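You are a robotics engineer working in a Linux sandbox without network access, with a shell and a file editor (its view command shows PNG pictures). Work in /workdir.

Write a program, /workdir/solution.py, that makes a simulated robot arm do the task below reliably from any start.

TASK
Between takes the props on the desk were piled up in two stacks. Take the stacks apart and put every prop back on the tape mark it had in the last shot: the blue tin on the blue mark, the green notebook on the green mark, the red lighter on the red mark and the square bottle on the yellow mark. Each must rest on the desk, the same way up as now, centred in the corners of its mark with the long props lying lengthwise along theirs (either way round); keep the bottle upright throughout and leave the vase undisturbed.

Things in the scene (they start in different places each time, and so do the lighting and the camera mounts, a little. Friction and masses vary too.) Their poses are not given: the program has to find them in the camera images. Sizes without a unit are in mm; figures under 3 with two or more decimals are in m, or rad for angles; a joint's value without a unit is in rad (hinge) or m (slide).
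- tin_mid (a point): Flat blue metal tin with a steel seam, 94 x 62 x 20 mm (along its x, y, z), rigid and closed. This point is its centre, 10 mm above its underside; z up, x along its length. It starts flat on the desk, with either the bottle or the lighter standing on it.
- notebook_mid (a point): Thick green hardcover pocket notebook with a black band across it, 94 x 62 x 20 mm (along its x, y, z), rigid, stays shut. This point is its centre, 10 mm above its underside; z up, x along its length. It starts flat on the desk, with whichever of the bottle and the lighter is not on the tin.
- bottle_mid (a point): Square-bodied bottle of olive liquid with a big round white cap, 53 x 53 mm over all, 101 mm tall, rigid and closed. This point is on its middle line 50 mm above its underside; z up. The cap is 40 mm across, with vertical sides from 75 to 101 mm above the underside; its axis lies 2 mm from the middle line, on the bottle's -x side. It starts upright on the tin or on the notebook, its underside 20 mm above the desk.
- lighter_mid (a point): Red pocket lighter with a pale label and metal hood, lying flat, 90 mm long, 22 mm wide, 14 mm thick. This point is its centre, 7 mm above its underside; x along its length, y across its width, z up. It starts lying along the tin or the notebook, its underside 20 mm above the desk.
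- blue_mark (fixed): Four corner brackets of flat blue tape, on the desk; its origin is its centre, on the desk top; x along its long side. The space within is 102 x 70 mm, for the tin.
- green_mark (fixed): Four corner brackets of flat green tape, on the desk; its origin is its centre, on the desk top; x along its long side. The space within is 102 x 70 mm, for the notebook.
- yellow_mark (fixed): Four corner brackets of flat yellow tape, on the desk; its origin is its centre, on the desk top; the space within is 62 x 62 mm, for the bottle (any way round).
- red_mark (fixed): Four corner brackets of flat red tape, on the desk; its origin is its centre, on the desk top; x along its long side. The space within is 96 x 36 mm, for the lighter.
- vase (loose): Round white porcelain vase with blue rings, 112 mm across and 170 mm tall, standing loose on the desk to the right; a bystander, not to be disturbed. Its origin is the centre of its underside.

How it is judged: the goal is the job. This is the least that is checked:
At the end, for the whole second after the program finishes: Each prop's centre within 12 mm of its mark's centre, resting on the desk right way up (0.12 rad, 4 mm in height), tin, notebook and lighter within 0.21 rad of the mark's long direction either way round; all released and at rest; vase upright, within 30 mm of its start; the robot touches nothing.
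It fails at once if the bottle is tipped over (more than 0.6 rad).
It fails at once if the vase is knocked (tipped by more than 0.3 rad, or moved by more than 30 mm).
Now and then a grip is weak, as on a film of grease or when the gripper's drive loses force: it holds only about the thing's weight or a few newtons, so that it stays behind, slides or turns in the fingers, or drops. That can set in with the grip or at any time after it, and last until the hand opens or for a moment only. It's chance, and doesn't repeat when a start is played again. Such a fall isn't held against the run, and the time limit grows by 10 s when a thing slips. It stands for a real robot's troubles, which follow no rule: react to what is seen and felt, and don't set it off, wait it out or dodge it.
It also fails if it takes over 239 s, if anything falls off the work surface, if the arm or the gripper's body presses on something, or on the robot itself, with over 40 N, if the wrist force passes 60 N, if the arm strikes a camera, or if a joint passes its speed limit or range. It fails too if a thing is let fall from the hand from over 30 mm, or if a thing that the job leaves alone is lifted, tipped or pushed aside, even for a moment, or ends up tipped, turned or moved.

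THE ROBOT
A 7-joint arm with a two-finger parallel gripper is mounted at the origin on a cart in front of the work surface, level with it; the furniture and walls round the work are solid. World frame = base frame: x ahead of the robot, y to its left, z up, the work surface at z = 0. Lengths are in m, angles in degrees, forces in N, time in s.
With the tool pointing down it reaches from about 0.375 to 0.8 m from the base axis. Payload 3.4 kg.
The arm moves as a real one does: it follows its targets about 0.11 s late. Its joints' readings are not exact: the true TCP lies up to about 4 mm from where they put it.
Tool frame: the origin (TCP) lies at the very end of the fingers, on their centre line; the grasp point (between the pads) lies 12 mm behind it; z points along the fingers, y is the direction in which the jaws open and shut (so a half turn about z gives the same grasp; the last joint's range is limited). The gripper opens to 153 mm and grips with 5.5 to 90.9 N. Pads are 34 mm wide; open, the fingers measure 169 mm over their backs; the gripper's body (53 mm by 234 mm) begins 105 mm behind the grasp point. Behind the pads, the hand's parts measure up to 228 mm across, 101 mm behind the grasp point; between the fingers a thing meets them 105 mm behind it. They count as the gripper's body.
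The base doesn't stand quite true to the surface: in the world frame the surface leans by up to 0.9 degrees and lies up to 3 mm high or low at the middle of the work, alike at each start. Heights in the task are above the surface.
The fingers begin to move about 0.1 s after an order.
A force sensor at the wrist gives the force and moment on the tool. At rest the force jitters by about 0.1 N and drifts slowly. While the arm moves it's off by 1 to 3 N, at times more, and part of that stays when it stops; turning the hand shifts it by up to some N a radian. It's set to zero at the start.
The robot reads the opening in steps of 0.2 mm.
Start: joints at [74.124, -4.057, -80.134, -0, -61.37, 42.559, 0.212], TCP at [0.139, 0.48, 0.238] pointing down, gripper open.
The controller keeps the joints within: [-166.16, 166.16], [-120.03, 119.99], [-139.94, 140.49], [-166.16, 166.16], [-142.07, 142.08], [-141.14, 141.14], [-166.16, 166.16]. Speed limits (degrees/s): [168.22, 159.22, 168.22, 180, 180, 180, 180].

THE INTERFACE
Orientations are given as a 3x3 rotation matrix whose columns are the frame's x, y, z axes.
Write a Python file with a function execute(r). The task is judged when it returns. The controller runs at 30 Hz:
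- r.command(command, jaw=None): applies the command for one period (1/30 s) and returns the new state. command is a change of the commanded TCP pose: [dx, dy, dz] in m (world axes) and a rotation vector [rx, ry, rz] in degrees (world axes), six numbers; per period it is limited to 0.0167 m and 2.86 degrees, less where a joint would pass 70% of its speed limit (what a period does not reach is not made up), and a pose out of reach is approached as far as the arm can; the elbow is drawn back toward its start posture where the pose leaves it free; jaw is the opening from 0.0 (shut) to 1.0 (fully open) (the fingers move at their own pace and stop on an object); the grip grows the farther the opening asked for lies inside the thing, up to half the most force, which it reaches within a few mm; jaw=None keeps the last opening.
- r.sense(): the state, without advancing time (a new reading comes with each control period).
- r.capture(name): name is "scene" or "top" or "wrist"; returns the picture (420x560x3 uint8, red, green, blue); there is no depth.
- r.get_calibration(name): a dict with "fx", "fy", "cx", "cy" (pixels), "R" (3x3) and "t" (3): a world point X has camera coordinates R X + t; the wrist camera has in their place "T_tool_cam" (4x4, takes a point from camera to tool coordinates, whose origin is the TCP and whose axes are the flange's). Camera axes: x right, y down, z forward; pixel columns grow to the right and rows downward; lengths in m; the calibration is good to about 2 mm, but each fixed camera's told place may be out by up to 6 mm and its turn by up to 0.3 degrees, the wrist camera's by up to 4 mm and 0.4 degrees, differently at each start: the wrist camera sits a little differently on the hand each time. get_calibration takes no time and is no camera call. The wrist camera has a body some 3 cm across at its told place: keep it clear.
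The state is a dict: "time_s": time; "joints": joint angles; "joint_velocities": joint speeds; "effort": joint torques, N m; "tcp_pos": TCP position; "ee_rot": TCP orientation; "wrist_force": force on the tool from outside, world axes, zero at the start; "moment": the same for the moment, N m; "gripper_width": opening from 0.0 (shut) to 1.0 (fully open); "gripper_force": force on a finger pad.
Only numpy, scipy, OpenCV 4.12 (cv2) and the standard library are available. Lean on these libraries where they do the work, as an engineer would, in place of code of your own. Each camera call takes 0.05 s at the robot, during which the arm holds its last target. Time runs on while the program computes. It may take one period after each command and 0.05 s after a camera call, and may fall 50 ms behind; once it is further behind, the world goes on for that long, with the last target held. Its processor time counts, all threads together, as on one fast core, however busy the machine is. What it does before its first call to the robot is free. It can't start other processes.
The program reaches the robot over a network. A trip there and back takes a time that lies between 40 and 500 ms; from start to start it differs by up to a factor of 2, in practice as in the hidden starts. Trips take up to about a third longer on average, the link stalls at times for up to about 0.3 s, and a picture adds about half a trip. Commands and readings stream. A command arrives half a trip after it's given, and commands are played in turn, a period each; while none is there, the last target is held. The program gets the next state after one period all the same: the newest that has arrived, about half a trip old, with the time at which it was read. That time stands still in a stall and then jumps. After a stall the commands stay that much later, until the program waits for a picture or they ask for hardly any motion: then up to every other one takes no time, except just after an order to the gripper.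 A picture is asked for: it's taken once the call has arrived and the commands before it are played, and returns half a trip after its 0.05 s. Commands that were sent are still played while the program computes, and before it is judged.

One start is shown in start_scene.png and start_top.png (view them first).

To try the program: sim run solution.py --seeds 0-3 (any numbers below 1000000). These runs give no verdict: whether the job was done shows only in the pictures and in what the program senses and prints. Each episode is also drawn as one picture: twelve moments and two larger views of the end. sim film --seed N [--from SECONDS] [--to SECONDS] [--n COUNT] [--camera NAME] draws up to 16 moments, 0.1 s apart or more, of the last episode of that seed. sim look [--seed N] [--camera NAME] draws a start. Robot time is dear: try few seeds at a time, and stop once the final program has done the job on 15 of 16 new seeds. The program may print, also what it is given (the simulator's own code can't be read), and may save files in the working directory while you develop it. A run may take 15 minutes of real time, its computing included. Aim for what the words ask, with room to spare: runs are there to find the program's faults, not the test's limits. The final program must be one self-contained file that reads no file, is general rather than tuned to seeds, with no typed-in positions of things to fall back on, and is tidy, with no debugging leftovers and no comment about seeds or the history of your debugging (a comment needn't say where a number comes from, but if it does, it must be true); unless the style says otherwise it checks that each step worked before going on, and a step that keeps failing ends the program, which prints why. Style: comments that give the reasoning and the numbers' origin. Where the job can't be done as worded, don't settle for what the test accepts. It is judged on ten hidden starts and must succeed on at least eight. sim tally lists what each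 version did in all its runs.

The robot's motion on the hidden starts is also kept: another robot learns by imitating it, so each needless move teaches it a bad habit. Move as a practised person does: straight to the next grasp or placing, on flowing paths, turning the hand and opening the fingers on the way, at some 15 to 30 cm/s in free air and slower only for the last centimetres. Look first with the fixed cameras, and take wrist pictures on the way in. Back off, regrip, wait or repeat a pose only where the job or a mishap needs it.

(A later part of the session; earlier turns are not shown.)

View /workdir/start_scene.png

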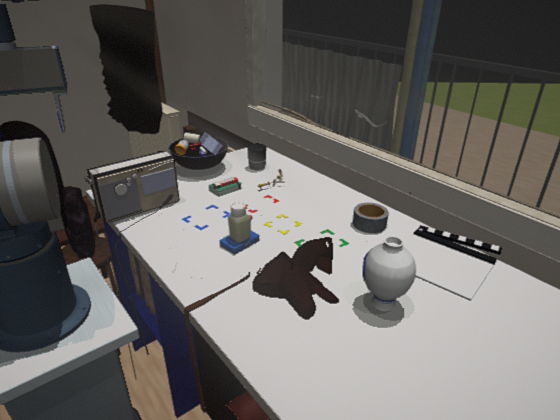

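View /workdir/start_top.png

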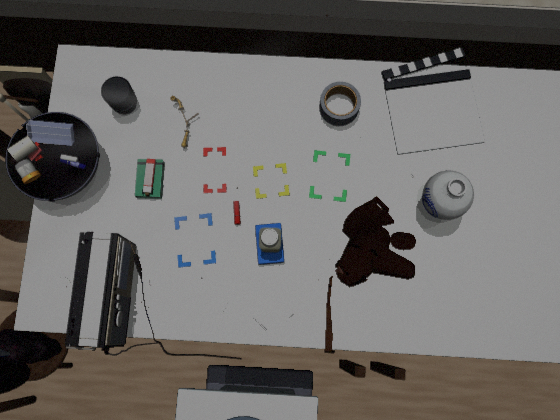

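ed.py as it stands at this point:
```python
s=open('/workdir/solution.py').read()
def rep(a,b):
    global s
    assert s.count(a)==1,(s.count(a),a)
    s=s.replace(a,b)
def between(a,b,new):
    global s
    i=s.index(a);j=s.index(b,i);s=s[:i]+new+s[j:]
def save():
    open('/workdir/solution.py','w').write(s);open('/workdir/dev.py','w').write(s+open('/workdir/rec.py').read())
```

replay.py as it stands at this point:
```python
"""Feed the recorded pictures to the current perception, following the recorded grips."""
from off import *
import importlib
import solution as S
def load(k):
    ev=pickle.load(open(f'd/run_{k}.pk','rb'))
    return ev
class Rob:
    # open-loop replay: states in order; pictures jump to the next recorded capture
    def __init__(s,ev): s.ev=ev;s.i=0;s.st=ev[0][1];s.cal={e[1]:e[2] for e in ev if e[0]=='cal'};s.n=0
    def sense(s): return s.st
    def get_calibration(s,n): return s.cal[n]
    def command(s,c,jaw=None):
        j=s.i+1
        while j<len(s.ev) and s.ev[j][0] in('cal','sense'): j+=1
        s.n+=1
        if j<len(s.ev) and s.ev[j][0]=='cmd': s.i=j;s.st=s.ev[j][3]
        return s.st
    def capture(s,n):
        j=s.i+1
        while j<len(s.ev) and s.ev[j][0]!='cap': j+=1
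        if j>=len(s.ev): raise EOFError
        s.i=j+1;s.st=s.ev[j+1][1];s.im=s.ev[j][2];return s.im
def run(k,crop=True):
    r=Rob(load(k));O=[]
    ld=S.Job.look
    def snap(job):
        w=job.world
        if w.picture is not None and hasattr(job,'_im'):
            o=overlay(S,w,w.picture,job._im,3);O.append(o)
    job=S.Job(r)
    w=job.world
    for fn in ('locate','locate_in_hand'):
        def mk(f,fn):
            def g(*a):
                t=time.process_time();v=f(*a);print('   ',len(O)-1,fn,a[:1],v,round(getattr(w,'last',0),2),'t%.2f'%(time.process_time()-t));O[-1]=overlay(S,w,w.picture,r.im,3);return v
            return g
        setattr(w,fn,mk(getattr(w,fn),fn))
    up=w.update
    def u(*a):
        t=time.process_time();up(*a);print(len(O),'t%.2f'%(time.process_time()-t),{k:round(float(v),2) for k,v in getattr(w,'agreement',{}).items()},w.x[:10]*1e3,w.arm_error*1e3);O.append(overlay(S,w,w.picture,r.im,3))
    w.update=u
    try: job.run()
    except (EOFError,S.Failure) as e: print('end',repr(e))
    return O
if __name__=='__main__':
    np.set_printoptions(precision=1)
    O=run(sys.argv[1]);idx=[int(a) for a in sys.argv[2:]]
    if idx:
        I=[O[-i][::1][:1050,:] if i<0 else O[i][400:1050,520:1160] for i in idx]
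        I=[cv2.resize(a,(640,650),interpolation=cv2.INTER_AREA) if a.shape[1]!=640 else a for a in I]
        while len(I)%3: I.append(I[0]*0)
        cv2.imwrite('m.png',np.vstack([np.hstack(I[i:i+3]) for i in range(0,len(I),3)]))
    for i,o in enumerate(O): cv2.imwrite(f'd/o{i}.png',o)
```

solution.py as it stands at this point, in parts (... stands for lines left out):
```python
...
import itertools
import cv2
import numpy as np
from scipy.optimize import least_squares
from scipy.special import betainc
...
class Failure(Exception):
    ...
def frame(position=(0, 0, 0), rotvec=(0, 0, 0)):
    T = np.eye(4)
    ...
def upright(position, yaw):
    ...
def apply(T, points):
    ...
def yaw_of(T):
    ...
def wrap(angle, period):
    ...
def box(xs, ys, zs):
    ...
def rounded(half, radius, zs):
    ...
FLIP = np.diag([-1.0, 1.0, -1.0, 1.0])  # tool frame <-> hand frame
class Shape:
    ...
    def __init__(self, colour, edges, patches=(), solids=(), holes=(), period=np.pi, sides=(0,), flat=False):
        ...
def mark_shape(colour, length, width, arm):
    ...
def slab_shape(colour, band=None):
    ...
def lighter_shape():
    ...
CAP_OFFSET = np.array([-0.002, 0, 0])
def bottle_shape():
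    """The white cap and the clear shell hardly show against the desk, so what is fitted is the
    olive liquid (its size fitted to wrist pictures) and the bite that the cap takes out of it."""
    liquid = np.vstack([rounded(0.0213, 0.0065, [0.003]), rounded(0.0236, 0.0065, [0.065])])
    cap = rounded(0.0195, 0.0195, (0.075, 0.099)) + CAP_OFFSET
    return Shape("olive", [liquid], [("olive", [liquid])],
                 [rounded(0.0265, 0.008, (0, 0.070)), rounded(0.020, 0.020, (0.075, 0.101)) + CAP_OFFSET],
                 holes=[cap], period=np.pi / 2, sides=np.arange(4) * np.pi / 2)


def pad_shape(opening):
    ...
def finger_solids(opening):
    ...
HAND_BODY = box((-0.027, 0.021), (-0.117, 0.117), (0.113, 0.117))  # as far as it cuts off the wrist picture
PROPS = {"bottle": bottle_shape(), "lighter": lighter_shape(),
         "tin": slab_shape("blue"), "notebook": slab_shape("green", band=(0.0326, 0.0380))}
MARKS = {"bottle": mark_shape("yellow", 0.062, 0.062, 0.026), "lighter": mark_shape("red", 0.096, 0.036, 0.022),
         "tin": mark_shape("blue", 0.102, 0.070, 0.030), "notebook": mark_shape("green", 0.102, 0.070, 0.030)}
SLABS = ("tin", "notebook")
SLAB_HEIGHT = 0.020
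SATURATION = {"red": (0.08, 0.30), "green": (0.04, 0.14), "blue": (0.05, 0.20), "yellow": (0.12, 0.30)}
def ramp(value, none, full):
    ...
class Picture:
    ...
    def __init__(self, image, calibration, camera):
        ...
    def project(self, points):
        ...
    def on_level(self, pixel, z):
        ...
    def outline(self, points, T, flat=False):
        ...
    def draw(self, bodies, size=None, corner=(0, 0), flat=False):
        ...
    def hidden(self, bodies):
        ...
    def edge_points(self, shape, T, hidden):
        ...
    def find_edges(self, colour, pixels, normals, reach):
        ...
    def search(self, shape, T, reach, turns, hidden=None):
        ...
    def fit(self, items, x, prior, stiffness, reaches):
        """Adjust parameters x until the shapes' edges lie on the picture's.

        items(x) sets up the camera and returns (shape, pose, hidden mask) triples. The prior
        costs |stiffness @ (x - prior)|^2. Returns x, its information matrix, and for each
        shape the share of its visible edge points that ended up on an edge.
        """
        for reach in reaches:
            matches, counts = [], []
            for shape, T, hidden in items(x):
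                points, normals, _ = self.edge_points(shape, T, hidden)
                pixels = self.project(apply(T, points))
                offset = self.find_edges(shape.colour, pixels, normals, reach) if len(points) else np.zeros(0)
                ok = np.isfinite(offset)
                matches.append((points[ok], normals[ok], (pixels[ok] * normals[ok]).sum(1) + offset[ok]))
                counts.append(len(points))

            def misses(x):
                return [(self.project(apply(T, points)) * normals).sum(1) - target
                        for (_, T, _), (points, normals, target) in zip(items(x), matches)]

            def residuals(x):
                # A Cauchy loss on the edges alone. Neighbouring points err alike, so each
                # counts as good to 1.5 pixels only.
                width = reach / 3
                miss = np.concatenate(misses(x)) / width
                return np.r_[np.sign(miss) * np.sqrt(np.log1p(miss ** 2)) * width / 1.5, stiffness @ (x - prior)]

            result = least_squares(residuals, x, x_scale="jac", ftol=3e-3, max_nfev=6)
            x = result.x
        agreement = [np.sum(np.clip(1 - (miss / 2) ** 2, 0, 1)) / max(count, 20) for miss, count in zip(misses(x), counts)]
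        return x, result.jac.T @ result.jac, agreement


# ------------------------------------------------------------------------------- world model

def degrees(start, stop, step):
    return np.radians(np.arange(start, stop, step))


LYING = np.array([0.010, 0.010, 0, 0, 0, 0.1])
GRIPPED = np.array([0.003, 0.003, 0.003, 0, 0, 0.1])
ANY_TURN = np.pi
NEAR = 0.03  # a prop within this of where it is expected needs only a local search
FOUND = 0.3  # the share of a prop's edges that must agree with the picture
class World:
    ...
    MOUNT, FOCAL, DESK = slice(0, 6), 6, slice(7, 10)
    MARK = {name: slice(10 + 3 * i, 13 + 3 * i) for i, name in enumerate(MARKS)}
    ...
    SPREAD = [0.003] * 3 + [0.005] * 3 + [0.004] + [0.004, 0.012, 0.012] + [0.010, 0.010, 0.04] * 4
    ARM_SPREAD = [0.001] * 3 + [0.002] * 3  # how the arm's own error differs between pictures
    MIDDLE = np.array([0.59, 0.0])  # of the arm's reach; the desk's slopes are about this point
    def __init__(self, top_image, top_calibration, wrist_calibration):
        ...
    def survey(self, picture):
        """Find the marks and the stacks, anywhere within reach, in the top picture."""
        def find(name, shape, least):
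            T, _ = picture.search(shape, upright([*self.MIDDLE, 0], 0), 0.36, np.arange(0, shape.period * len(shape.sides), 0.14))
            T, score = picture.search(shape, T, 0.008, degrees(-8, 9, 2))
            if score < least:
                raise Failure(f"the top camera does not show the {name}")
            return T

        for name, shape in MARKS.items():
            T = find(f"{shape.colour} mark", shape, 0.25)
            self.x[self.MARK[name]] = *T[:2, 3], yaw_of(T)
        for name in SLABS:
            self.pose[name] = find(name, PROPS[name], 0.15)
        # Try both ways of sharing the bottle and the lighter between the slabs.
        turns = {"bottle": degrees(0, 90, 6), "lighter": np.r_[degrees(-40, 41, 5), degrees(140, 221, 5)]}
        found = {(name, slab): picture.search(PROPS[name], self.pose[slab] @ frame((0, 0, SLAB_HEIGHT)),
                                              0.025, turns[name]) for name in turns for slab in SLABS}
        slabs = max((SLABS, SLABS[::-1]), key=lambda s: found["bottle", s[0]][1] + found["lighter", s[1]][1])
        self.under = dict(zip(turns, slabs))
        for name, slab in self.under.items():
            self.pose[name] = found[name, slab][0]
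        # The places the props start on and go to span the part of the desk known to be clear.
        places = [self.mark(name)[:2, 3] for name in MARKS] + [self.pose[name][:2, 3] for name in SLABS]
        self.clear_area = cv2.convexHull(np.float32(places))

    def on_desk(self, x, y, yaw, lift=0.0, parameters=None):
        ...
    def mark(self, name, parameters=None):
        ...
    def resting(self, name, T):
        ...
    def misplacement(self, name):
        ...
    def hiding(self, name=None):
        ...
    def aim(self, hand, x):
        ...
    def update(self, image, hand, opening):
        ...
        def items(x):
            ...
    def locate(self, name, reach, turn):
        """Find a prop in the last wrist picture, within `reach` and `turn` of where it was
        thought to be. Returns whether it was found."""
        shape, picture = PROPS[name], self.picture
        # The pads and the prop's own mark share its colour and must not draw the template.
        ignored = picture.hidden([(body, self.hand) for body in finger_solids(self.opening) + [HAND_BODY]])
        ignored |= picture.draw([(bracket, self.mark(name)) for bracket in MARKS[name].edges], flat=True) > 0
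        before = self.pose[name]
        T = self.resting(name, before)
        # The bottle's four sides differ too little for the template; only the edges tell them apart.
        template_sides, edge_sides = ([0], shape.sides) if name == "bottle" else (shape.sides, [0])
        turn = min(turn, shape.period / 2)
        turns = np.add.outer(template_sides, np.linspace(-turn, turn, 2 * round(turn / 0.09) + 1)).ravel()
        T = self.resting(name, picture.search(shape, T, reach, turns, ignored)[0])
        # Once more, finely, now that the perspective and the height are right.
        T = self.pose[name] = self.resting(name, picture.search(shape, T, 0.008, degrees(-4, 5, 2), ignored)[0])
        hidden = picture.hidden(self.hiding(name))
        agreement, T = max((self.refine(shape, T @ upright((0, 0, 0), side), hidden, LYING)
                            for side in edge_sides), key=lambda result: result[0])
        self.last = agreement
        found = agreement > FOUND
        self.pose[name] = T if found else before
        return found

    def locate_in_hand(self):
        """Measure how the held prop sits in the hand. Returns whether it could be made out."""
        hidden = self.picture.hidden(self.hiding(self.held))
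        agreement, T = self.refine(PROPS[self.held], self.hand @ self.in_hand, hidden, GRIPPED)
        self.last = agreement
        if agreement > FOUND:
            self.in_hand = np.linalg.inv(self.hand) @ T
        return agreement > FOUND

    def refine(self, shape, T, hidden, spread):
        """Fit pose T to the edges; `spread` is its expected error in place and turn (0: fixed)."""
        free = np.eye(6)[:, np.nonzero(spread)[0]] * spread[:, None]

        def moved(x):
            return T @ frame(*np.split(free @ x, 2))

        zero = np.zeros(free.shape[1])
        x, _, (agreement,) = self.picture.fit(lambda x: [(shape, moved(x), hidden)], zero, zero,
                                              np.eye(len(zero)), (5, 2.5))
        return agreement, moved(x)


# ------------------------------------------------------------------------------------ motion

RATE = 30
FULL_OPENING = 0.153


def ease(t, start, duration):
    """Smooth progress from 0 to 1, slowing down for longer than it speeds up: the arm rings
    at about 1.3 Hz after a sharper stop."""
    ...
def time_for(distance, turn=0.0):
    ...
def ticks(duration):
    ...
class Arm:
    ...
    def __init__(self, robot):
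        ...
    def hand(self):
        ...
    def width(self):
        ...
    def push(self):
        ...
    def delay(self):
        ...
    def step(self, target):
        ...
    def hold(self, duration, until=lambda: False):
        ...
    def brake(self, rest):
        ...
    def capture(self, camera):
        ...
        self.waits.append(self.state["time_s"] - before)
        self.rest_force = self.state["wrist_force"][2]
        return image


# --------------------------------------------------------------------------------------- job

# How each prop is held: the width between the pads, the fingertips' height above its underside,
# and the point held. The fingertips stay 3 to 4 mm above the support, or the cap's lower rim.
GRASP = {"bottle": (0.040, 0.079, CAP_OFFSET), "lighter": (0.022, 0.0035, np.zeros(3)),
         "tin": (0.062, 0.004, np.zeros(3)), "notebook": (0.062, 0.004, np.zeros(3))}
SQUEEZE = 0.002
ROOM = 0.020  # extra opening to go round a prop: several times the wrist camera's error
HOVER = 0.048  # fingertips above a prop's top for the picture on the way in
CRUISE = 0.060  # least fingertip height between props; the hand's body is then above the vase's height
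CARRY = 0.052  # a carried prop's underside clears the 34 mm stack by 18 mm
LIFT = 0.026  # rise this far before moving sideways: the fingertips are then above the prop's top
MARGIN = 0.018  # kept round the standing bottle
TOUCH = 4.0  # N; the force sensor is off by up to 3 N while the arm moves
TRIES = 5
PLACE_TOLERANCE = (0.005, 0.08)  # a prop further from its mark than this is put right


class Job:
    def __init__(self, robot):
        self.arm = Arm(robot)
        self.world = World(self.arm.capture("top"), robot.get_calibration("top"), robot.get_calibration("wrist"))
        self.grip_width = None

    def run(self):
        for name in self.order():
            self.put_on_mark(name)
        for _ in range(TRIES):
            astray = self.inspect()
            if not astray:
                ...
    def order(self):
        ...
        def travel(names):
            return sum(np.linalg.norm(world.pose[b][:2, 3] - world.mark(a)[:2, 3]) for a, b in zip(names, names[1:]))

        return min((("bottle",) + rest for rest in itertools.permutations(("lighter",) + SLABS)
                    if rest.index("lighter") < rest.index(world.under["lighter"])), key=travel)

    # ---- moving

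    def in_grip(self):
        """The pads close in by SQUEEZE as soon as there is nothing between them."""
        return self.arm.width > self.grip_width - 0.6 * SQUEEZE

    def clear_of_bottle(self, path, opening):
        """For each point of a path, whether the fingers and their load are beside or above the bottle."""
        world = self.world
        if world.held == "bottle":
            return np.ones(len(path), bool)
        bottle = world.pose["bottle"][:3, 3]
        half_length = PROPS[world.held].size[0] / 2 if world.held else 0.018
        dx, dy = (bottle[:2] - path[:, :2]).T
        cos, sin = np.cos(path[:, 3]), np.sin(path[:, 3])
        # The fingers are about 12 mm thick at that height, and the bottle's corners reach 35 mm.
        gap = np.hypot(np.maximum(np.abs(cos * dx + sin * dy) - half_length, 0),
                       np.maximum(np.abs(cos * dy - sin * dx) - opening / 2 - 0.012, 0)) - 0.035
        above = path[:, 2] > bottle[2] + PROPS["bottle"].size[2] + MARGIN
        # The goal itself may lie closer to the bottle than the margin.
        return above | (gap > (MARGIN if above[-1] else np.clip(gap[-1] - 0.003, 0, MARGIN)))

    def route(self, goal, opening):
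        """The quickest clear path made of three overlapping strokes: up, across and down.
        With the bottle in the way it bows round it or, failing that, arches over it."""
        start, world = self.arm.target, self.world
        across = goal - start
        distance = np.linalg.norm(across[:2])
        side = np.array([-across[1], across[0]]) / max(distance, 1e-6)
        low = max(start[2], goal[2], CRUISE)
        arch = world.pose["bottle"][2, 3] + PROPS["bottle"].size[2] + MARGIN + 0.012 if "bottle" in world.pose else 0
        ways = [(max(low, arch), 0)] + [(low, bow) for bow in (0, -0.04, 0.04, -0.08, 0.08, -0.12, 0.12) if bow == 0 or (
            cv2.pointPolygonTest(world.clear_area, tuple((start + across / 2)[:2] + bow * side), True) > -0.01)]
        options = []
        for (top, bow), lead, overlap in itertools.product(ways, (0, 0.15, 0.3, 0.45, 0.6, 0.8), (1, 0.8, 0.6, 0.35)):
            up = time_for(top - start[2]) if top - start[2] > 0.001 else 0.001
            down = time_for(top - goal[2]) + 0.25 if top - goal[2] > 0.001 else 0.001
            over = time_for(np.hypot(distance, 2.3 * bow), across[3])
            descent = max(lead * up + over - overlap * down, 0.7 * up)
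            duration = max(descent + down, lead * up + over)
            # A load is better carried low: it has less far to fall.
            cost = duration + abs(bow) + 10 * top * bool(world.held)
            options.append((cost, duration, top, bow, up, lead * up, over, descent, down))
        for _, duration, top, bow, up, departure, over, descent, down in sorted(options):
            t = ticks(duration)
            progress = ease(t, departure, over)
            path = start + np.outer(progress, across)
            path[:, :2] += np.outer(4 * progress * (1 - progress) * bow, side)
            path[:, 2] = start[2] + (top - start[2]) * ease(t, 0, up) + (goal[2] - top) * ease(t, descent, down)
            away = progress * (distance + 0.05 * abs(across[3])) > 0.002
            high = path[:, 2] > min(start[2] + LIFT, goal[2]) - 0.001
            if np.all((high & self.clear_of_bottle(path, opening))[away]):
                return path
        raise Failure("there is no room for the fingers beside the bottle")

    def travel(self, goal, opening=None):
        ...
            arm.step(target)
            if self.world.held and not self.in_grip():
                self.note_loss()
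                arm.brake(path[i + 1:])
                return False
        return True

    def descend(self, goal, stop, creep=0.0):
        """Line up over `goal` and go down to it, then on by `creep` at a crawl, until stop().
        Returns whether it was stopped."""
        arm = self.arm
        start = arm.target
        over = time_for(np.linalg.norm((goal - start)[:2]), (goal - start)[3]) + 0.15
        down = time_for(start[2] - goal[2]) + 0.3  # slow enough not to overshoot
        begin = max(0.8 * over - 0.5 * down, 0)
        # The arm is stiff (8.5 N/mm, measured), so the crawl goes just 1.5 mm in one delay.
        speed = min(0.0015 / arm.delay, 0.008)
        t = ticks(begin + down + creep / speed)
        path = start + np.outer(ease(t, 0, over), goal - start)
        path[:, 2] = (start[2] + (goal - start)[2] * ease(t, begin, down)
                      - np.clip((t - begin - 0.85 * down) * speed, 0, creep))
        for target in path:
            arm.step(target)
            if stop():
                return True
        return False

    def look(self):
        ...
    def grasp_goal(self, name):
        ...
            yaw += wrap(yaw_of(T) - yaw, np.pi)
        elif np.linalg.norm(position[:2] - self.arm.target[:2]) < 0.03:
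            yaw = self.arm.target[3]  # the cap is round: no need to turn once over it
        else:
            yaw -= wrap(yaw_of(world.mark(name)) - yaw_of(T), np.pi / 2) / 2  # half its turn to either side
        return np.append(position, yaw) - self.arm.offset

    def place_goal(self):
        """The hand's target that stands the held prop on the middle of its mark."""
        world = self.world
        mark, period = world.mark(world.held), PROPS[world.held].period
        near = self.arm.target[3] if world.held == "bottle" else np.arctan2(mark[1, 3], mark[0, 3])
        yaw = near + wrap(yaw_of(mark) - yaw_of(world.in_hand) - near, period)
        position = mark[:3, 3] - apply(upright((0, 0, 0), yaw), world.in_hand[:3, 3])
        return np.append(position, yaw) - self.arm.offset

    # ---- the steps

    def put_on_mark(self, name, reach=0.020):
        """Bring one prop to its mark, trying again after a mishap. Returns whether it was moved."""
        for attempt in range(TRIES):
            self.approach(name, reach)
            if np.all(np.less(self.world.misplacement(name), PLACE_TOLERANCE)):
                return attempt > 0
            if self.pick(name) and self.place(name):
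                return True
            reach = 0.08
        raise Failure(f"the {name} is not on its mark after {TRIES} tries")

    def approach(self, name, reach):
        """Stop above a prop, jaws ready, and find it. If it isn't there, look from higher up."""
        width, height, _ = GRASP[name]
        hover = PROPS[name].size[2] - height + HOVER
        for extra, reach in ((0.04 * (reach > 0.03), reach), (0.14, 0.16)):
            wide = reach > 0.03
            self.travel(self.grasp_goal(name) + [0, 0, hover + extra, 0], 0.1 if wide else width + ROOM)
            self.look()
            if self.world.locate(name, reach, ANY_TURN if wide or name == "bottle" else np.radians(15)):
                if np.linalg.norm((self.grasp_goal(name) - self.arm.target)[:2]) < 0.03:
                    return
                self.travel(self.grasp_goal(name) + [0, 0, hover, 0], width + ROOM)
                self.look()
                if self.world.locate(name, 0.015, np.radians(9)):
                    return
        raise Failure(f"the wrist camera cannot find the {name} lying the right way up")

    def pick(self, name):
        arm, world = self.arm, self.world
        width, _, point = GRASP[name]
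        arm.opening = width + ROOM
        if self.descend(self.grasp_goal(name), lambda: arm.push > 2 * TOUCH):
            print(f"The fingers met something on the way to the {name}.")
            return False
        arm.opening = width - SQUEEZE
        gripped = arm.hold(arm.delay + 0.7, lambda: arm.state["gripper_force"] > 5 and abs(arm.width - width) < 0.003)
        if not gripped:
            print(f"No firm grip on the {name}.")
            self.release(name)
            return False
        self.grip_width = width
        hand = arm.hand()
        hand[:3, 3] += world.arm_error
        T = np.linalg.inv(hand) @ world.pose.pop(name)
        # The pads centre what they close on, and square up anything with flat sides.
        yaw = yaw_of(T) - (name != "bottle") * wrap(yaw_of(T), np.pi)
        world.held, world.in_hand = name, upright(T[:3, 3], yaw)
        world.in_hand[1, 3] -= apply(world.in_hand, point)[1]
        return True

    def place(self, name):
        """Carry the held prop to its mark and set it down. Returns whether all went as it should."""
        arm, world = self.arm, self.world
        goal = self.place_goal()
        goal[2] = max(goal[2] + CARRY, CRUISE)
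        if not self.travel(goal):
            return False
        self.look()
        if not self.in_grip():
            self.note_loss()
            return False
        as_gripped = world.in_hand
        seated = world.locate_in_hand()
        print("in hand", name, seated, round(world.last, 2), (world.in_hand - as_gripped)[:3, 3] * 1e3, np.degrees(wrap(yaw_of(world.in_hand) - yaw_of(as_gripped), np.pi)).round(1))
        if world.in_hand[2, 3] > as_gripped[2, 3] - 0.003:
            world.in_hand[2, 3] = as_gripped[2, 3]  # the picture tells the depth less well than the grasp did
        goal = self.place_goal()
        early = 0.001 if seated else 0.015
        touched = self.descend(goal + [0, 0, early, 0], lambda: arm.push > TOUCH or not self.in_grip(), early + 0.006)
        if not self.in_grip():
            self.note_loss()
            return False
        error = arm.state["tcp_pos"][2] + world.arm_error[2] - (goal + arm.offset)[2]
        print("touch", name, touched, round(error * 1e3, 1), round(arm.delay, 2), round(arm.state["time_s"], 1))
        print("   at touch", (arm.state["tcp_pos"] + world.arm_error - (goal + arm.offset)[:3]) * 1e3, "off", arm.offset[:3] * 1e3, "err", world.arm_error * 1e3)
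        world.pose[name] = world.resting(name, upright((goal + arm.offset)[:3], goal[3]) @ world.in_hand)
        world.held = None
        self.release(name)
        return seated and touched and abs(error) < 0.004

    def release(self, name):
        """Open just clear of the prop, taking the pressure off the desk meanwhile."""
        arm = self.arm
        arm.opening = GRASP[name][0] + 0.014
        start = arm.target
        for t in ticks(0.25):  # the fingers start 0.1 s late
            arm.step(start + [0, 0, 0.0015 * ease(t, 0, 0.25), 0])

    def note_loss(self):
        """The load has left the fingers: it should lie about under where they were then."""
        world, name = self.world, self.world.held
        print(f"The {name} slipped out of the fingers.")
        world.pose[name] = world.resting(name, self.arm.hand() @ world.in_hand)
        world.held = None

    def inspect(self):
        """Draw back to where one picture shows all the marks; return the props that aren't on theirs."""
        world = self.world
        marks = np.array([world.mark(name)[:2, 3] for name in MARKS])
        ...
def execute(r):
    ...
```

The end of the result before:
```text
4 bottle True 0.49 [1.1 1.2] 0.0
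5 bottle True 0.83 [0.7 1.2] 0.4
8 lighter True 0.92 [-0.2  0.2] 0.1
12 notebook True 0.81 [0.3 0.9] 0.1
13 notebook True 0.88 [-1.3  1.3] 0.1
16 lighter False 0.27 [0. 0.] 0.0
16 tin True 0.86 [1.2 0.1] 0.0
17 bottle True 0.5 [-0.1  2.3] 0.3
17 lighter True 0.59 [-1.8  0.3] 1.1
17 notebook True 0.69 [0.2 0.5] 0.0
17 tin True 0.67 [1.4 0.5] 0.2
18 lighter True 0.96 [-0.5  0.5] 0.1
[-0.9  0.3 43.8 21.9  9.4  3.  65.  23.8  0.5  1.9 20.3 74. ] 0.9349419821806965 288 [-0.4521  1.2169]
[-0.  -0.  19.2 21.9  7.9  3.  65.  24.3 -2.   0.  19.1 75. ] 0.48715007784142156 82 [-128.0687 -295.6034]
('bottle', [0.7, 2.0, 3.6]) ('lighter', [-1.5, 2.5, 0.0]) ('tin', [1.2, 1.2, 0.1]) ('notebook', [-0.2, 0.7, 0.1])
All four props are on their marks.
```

```bash
cd /workdir; python3 - <<'E'
from ed import *
rep("rounded(0.0213, 0.0065, [0.003]), rounded(0.0236, 0.0065, [0.065])","rounded(0.0219, 0.008, [0.003]), rounded(0.0240, 0.008, [0.065])")
# sub-pixel marks from the top camera
rep('''            T = find(f"{shape.colour} mark", shape, 0.25)
''','''            _, T = picture.refine(shape, find(f"{shape.colour} mark", shape, 0.25), picture.hidden([]), LYING, (2,))
''')
between("    def refine(self",'\n\n# ------------------------------------------------------------------------------------ motion','')
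rep('''        return x, result.jac.T @ result.jac, agreement
''','''        return x, result.jac.T @ result.jac, agreement

    def refine(self, shape, T, hidden, spread, reaches=(5, 2.5)):
        """Fit one shape's pose T, given its expected error in place and turn (0: not free).
        Returns the share of its edges that agree, and the pose."""
        free = np.eye(6)[:, np.nonzero(spread)[0]] * spread[:, None]

        def moved(x):
            return T @ frame(*np.split(free @ x, 2))

        zero = np.zeros(free.shape[1])
        x, _, (agreement,) = self.fit(lambda x: [(shape, moved(x), hidden)], zero, zero, np.eye(len(zero)), reaches)
        return agreement, moved(x)
''')
rep("max((self.refine(shape","max((picture.refine(shape")
between("    def locate_in_hand",'\n\n# ------------------------------------------------------------------------------------ motion','''    def locate_in_hand(self):
        """Measure how the held prop sits in the hand. Returns whether it is as it was gripped."""
        hidden = self.picture.hidden(self.hiding(self.held))
        agreement, T = self.picture.refine(PROPS[self.held], self.hand @ self.in_hand, hidden, GRIPPED)
        self.last = agreement
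        if agreement < FOUND:
            return False
        T = np.linalg.inv(self.hand) @ T
        moved, turned = T[:3, 3] - self.in_hand[:3, 3], wrap(yaw_of(T) - yaw_of(self.in_hand), np.pi)
        print("in hand", self.held, round(agreement, 2), moved * 1e3, np.degrees(turned).round(1))
        # The grasp tells depth and turn better than this view does, unless the prop has really turned.
        self.in_hand = upright([*T[:2, 3], self.in_hand[2, 3]], yaw_of(self.in_hand) + turned * (abs(turned) > 0.09))
        return np.linalg.norm(moved) < 0.005
''')
between("# How each prop is held","class Job:",'''# How each prop is held: the width between the pads, the fingertips' height above its underside,
# and the point held. The fingertips stay 3 to 4 mm above the support, or the cap's lower rim.
GRASP = {"bottle": (0.040, 0.079, CAP_OFFSET), "lighter": (0.022, 0.0035, np.zeros(3)),
         "tin": (0.062, 0.004, np.zeros(3)), "notebook": (0.062, 0.004, np.zeros(3))}
SQUEEZE = 0.002  # jaws ordered this far inside a prop give the full 45 N (measured)
LIGHT_SQUEEZE = 0.0007
ROOM = 0.020  # extra opening to go round a prop: several times the wrist camera's error
HOVER = 0.048  # fingertips above a prop's top for the picture on the way in
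CRUISE = 0.060  # least fingertip height between props: the hand's body clears even the 170 mm vase
CARRY = 0.052  # a carried prop's underside clears the 34 mm stack by 18 mm
LIFT = 0.026  # rise this far before moving sideways: the fingertips are then above the prop's top
MARGIN = 0.018  # kept round the standing bottle
TOUCH = 4.0  # N; the force sensor is off by up to 3 N while the arm moves
TRIES = 5
PLACE_TOLERANCE = (0.005, 0.08)  # a prop further from its mark than this is put right


def depth_in_fingers(name):
    return PROPS[name].size[2] - GRASP[name][1]


''')
between("    def in_grip","    def clear_of_bottle",'''    def in_grip(self):
        """With nothing between them, the pads close to the ordered opening and feel no force."""
        arm = self.arm
        return arm.state["gripper_force"] > 1 or arm.width > arm.opening + LIGHT_SQUEEZE / 2

''')
rep("half_length = PROPS[world.held].size[0] / 2 if world.held else 0.018","half_length = PROPS[world.held].size[0] / 2 + abs(world.in_hand[0, 3]) if world.held else 0.018")
rep('''        low = max(start[2], goal[2], CRUISE)
''','''        floor = max(CRUISE, CARRY + GRASP[world.held][1]) if world.held else CRUISE
        low = max(start[2], goal[2], floor)
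''')
between("            away = progress *","                return path",'''            # Leave straight up and arrive steeply, so that nothing low is brushed. A turn of the
            # hand counts as the distance that the ends of its body swing through.
            length = distance + 0.1 * abs(across[3])
            least = np.minimum(min(start[2] + LIFT, floor), goal[2])
            least = np.maximum(least, np.minimum(goal[2] + 5 * ((1 - progress) * length - 0.002), floor) * (t > descent))
            fine = (path[:, 2] > least - 0.001) & self.clear_of_bottle(path, opening)
            if fine[progress * length > 0.002].all():
''')
rep("(1, 0.8, 0.6, 0.35)","(1, 0.85, 0.7, 0.55, 0.4)")
between("    def descend(","    def look(",'''    def descend(self, goal, stop, crawl=0.0, overrun=0.0015):
        """Line up over `goal` and go down to it, then on by `crawl`, until stop(). Returns whether
        it was stopped. The crawl covers `overrun` in the time it takes to react, because the arm
        is stiff: each mm too far presses with 8.5 N (measured)."""
        arm = self.arm
        start = arm.target
        over = time_for(np.linalg.norm((goal - start)[:2]), (goal - start)[3])
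        down = time_for(2 * abs(start[2] - goal[2]))  # at half pace, so as not to overshoot
        begin = max(0.8 * over - 0.55 * down, 0)
        speed = overrun / max(arm.delay, 0.2)
        t = ticks(max(begin + 0.85 * down + crawl / speed, begin + down, over))
        path = start + np.outer(ease(t, 0, over), goal - start)
        path[:, 2] = (start[2] + (goal - start)[2] * ease(t, begin, down)
                      - np.clip((t - begin - 0.85 * down) * speed, 0, crawl))
        for target in path:
            arm.step(target)
            if stop():
                return True
        return False

''')
between("    def put_on_mark","    def release(",'''    def put_on_mark(self, name, reach=0.020):
        """Bring one prop to its mark, trying again after a mishap. Returns whether it was moved."""
        for attempt in range(TRIES):
            self.approach(name, reach)
            if np.all(np.less(self.world.misplacement(name), PLACE_TOLERANCE)):
                return attempt > 0
            if self.pick(name, careful=reach > NEAR) and self.place(name):
                return True
            reach = 0.08
        raise Failure(f"the {name} is not on its mark after {TRIES} tries")

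    def approach(self, name, reach):
        """Stop above a prop, jaws ready, and find it. If it isn't there, look from higher up."""
        for reach in (reach, 0.16):
            self.look_at(name, reach)
            if self.world.locate(name, reach, ANY_TURN if reach > NEAR or name == "bottle" else np.radians(15)):
                if np.linalg.norm((self.grasp_goal(name) - self.arm.target)[:2]) < NEAR:
                    return
                self.look_at(name, 0.015)
                if self.world.locate(name, 0.015, np.radians(9)):
                    return
        raise Failure(f"the wrist camera cannot find the {name} lying the right way up")

    def look_at(self, name, reach):
        """Take a picture from above a prop; the less sure its place, the higher and the wider the jaws."""
        opening = max(GRASP[name][0] + ROOM, 0.1 * (reach > NEAR))
        goal = self.grasp_goal(name) + [0, 0, depth_in_fingers(name) + HOVER + max(reach - NEAR, 0), 0]
        if name != "bottle" and not self.clear_of_bottle(goal[None], opening)[0]:
            goal[2] = max(goal[2], self.over_bottle())
        self.travel(goal, opening)
        self.look()

    def pick(self, name, careful):
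        """Grip a prop. A dropped one may lie against something, so then the fingers feel their way."""
        arm, world = self.arm, self.world
        width, _, point = GRASP[name]
        arm.opening = width + ROOM
        goal = self.free_grasp(name)
        crawl = 0.018 * careful
        if self.descend(goal + [0, 0, crawl, 0], lambda: arm.push > TOUCH * (1 if careful else 2), crawl, 0.004):
            print(f"The fingers met something on the way to the {name}.")
            self.blocked += 1
            return False
        for _ in range(2):
            arm.opening = width - SQUEEZE
            if arm.hold(arm.delay + 0.7, lambda: arm.state["gripper_force"] > 10 and abs(arm.width - width) < 0.002):
                break
            print(f"No firm grip on the {name}.")
            self.release(name, rise=0)
        else:
            return False
        hand = arm.hand()
        hand[:3, 3] += world.arm_error
        T = np.linalg.inv(hand) @ world.pose.pop(name)
        # The pads centre what they close on, and square up anything with flat sides.
        yaw = yaw_of(T) - (name != "bottle") * wrap(yaw_of(T), np.pi)
        world.held, world.in_hand = name, upright(T[:3, 3], yaw)
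        world.in_hand[1, 3] -= apply(world.in_hand, point)[1]
        self.blocked = 0
        return True

    def place(self, name):
        """Carry the held prop to its mark and set it down. Returns whether all went as it should."""
        arm, world = self.arm, self.world
        # Stop for the picture so low that a slipping prop would reach the desk before it left the
        # fingers. From any higher, the delay could bring the fingers down hard on a fallen prop.
        if not self.travel(self.place_goal() + [0, 0, depth_in_fingers(name) - 0.0025, 0]):
            return False
        self.look()
        if not self.in_grip():
            self.note_loss()
            return False
        seated = world.locate_in_hand()
        # With a light grip, a prop that has slid down meets the desk early but is only pushed back up.
        arm.opening = arm.width - LIGHT_SQUEEZE
        goal = self.place_goal()

        def height():
            return arm.state["tcp_pos"][2] + world.arm_error[2] - (goal + arm.offset)[2]

        def down():
            return arm.push > (TOUCH if height() < 0.004 else 30)

        self.descend(goal + [0, 0, 0.001, 0], lambda: down() or not self.in_grip(), crawl=0.006)
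        if not self.in_grip():
            self.note_loss()
            return False
        as_planned = seated and down() and abs(height()) < 0.004
        print("touch", name, seated, down(), round(height() * 1e3, 1), round(arm.delay, 2), round(arm.state["time_s"], 1), "grip", round(arm.state["gripper_force"], 1), round(arm.width * 1e3, 1), round(arm.opening * 1e3, 1))
        world.pose[name] = world.resting(name, upright((goal + arm.offset)[:3], goal[3]) @ world.in_hand)
        world.held = None
        self.release(name, rise=0.0015)
        return as_planned

''')
rep("def release(self, name):","def release(self, name, rise):")
rep("taking the pressure off the desk meanwhile","rising a little to take the pressure off the desk")
rep("0.0015 * ease(t, 0, 0.25)","rise * ease(t, 0, 0.25)")
rep("        self.grip_width = None\n","        self.blocked = 0  # how often the fingers have met something beside the present prop\n")
rep('''        arch = world.pose["bottle"][2, 3] + PROPS["bottle"].size[2] + MARGIN + 0.012 if "bottle" in world.pose else 0
''','''        arch = 0 if world.held == "bottle" else self.over_bottle()
''')
rep('''    def clear_of_bottle''','''    def over_bottle(self):
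        """A fingertip height at which to pass over the bottle, with some to spare for a rounded path."""
        return self.world.pose["bottle"][2, 3] + PROPS["bottle"].size[2] + MARGIN + 0.012

    def clear_of_bottle''')
rep('''    def place_goal''','''    def free_grasp(self, name):
        """The grasp nearest a prop's middle at which the fingers come down beside the other props."""
        world, middle = self.world, self.grasp_goal(name)
        if name == "bottle":  # its cap is above everything else
            return middle
        outer = self.arm.opening / 2 + 0.008
        tips = box(np.linspace(-0.017, 0.017, 4), (-outer, -outer + 0.008, outer - 0.008, outer), [0])

        def free(goal):
            points = apply(upright((goal + self.arm.offset)[:3], goal[3]), tips)
            for other, T in world.pose.items():
                local, size = apply(np.linalg.inv(T), points), PROPS[other].size
                if other != name and np.any(np.all(np.abs(local[:, :2]) < size[:2] / 2, axis=1) & (local[:, 2] < size[2])):
                    return False
            return True

        along = np.array([np.cos(middle[3]), np.sin(middle[3]), 0, 0])
        goals = list(filter(free, (middle + shift * along for shift in (0, 0.026, -0.026))))
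        if self.blocked >= len(goals):
            raise Failure(f"there is no room for the fingers beside the {name}")
        return goals[self.blocked]

    def place_goal''')
save()
E
sim run dev.py --seeds 9-11
```

```text
seed 9: ran (15.98 s, 0.73 s of it while the program computed)
  peaks (forces smoothed over 0.04 s; joint_speed as a share of its limit): {'wrist_N': 11.67, 'joint_speed': 0.25}
  printed:
    in hand bottle 0.58 [-0.55  0.16  1.96] -0.0
    touch bottle True True 0.2 0.43 11.4 grip 33.7 39.9 39.1
    Stopped: there is no room for the fingers beside the lighter.
    log 68933
seed 10: ran (50.25 s, 1.18 s of it while the program computed)
  peaks (forces smoothed over 0.04 s; joint_speed as a share of its limit): {'wrist_N': 18.4, 'joint_speed': 0.37}
  printed:
    in hand bottle 0.52 [0.14 1.28 2.23] 0.0
    touch bottle True True 1.5 0.53 13.1 grip 30.5 40.1 39.4
    in hand lighter 0.97 [-0.04  0.09 -0.41] 0.2
    touch lighter True True 0.1 0.54 23.6 grip 31.6 21.6 20.9
    in hand notebook 0.69 [0.06 0.12 1.76] 0.1
    touch notebook True True -1.2 0.54 35.5 grip 32.0 61.9 61.2
    in hand tin 0.49 [-0.76  0.18 -0.04] 0.2
    touch tin True True -0.6 0.54 45.6 grip 32.5 61.9 61.2
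    ('bottle', [-0.8, 1.9, 0.1]) ('lighter', [0.1, 0.6, 0.5]) ('tin', [-0.1, -0.4, 0.1]) ('notebook', [-0.2, 0.0, 0.1])
    All four props are on their marks.
    log 97623
seed 11: ran (47.05 s, 1.3 s of it while the program computed)
  peaks (forces smoothed over 0.04 s; joint_speed as a share of its limit): {'wrist_N': 19.62, 'joint_speed': 0.33}
  printed:
    in hand bottle 0.52 [-0.25  0.66 -1.34] 0.1
    touch bottle True True 1.7 0.48 11.2 grip 33.5 40.1 39.2
    in hand lighter 0.93 [-1.16  0.03 -2.38] 0.2
    touch lighter True True 1.0 0.48 21.3 grip 31.3 21.6 20.9
    in hand notebook 0.74 [ 0.23  0.08 -1.6 ] -0.1
    touch notebook True True 3.0 0.48 31.0 grip 30.7 61.9 61.2
    in hand tin 0.79 [-0.82  0.36 -2.12] -0.2
    touch tin True True 0.7 0.48 41.9 grip 32.5 61.9 61.2
    ('bottle', [-0.1, 0.7, 0.6]) ('lighter', [0.6, -0.4, 0.4]) ('tin', [1.3, 0.9, 0.2]) ('notebook', [-0.4, 1.2, 0.7])
    All four props are on their marks.
    log 63637
seed 9 drawn, picture: /workdir/pics/film_11_9.png
seed 10 drawn, picture: /workdir/pics/film_11_10.png
seed 11 drawn, picture: /workdir/pics/film_11_11.png
3 run
```

```bash
cd /workdir; python3 - <<'E'
from ed import *
between("SQUEEZE = 0.002 ","ROOM =",'''# The grip grows by about 45 N for each mm that the jaws are ordered inside a prop, up to 45 N (measured).
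SQUEEZE = 0.002
LIGHT_SQUEEZE = 0.0004
''')
between("    def in_grip","    def over_bottle",'''    def in_grip(self):
        """With nothing between them, the pads close in to the ordered opening."""
        return self.arm.width > self.arm.opening + 0.4 * SQUEEZE

''')
between("        self.descend(goal + [0, 0, 0.001, 0]","        as_planned",'''        self.descend(goal + [0, 0, 0.0015, 0], down, crawl=0.007)
''')
rep("goal = self.free_grasp(name)","goal = self.free_grasp(name) if careful else self.grasp_goal(name)")
rep("apply(np.linalg.inv(T), points), PROPS","apply(np.linalg.inv(world.resting(other, T)), points), PROPS")
between("        # The grasp tells depth","        return np.linalg.norm(moved)",'''        # The grasp tells the depth as well as this view does, and small turns better.
        self.in_hand = upright(self.in_hand[:3, 3] + moved * [1, 1, 0.5],
                               yaw_of(self.in_hand) + turned * (abs(turned) > 0.09))
''')
save()
E
cat > plot.py <<'E'
import pickle,sys,numpy as np,cv2
O=[]
for k in sys.argv[1:]:
    ev=pickle.load(open(f'd/run_{k}.pk','rb'));St=[e[3] for e in ev if e[0]=='cmd']
    t=np.array([s['time_s'] for s in St]);P=np.array([s['tcp_pos'] for s in St]);W=np.array([s['gripper_width'] for s in St]);F=np.array([s['wrist_force'][2] for s in St]);G=np.array([s['gripper_force'] for s in St])
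    im=np.full((420,1700,3),255,'u1');X=(t*1250/max(t[-1],50)+440)
    v=np.r_[0,0,np.linalg.norm(P[2:]-P[:-2],axis=1)/np.maximum(t[2:]-t[:-2],.03)]
    for y in (0,.1,.2,.3): cv2.line(im,(440,int(400-y*1100)),(1700,int(400-y*1100)),(220,220,220))
    for Y,c in ((P[:,2],(255,0,0)),(v,(0,0,255)),(W*.153,(0,160,0)),(F/200,(0,0,0)),(G/500,(0,180,220))): cv2.polylines(im,[np.c_[X,400-Y*1100].astype('i4')],False,c,1,cv2.LINE_AA)
    for i in range(1,len(P)): cv2.line(im,tuple(np.int32([260-P[i-1,1]*700,560-P[i-1,0]*750])),tuple(np.int32([260-P[i,1]*700,560-P[i,0]*750])),(0,0,255) if G[i]>1 else (160,160,160),2)
    cv2.putText(im,k,(5,20),0,.6,(0,0,0));O.append(im)
cv2.imwrite('m.png',np.vstack(O))
E
python3 plot.py 97623 63637; python3 replay.py 97623 >/dev/null;  python3 -c "
import cv2,numpy as np
cv2.imwrite('m1.png',np.hstack([cv2.imread(f'd/o{i}.png')[350:1050,560:1120] for i in (1,5,7)]))"
```

View /workdir/m.png

View /workdir/m1.png

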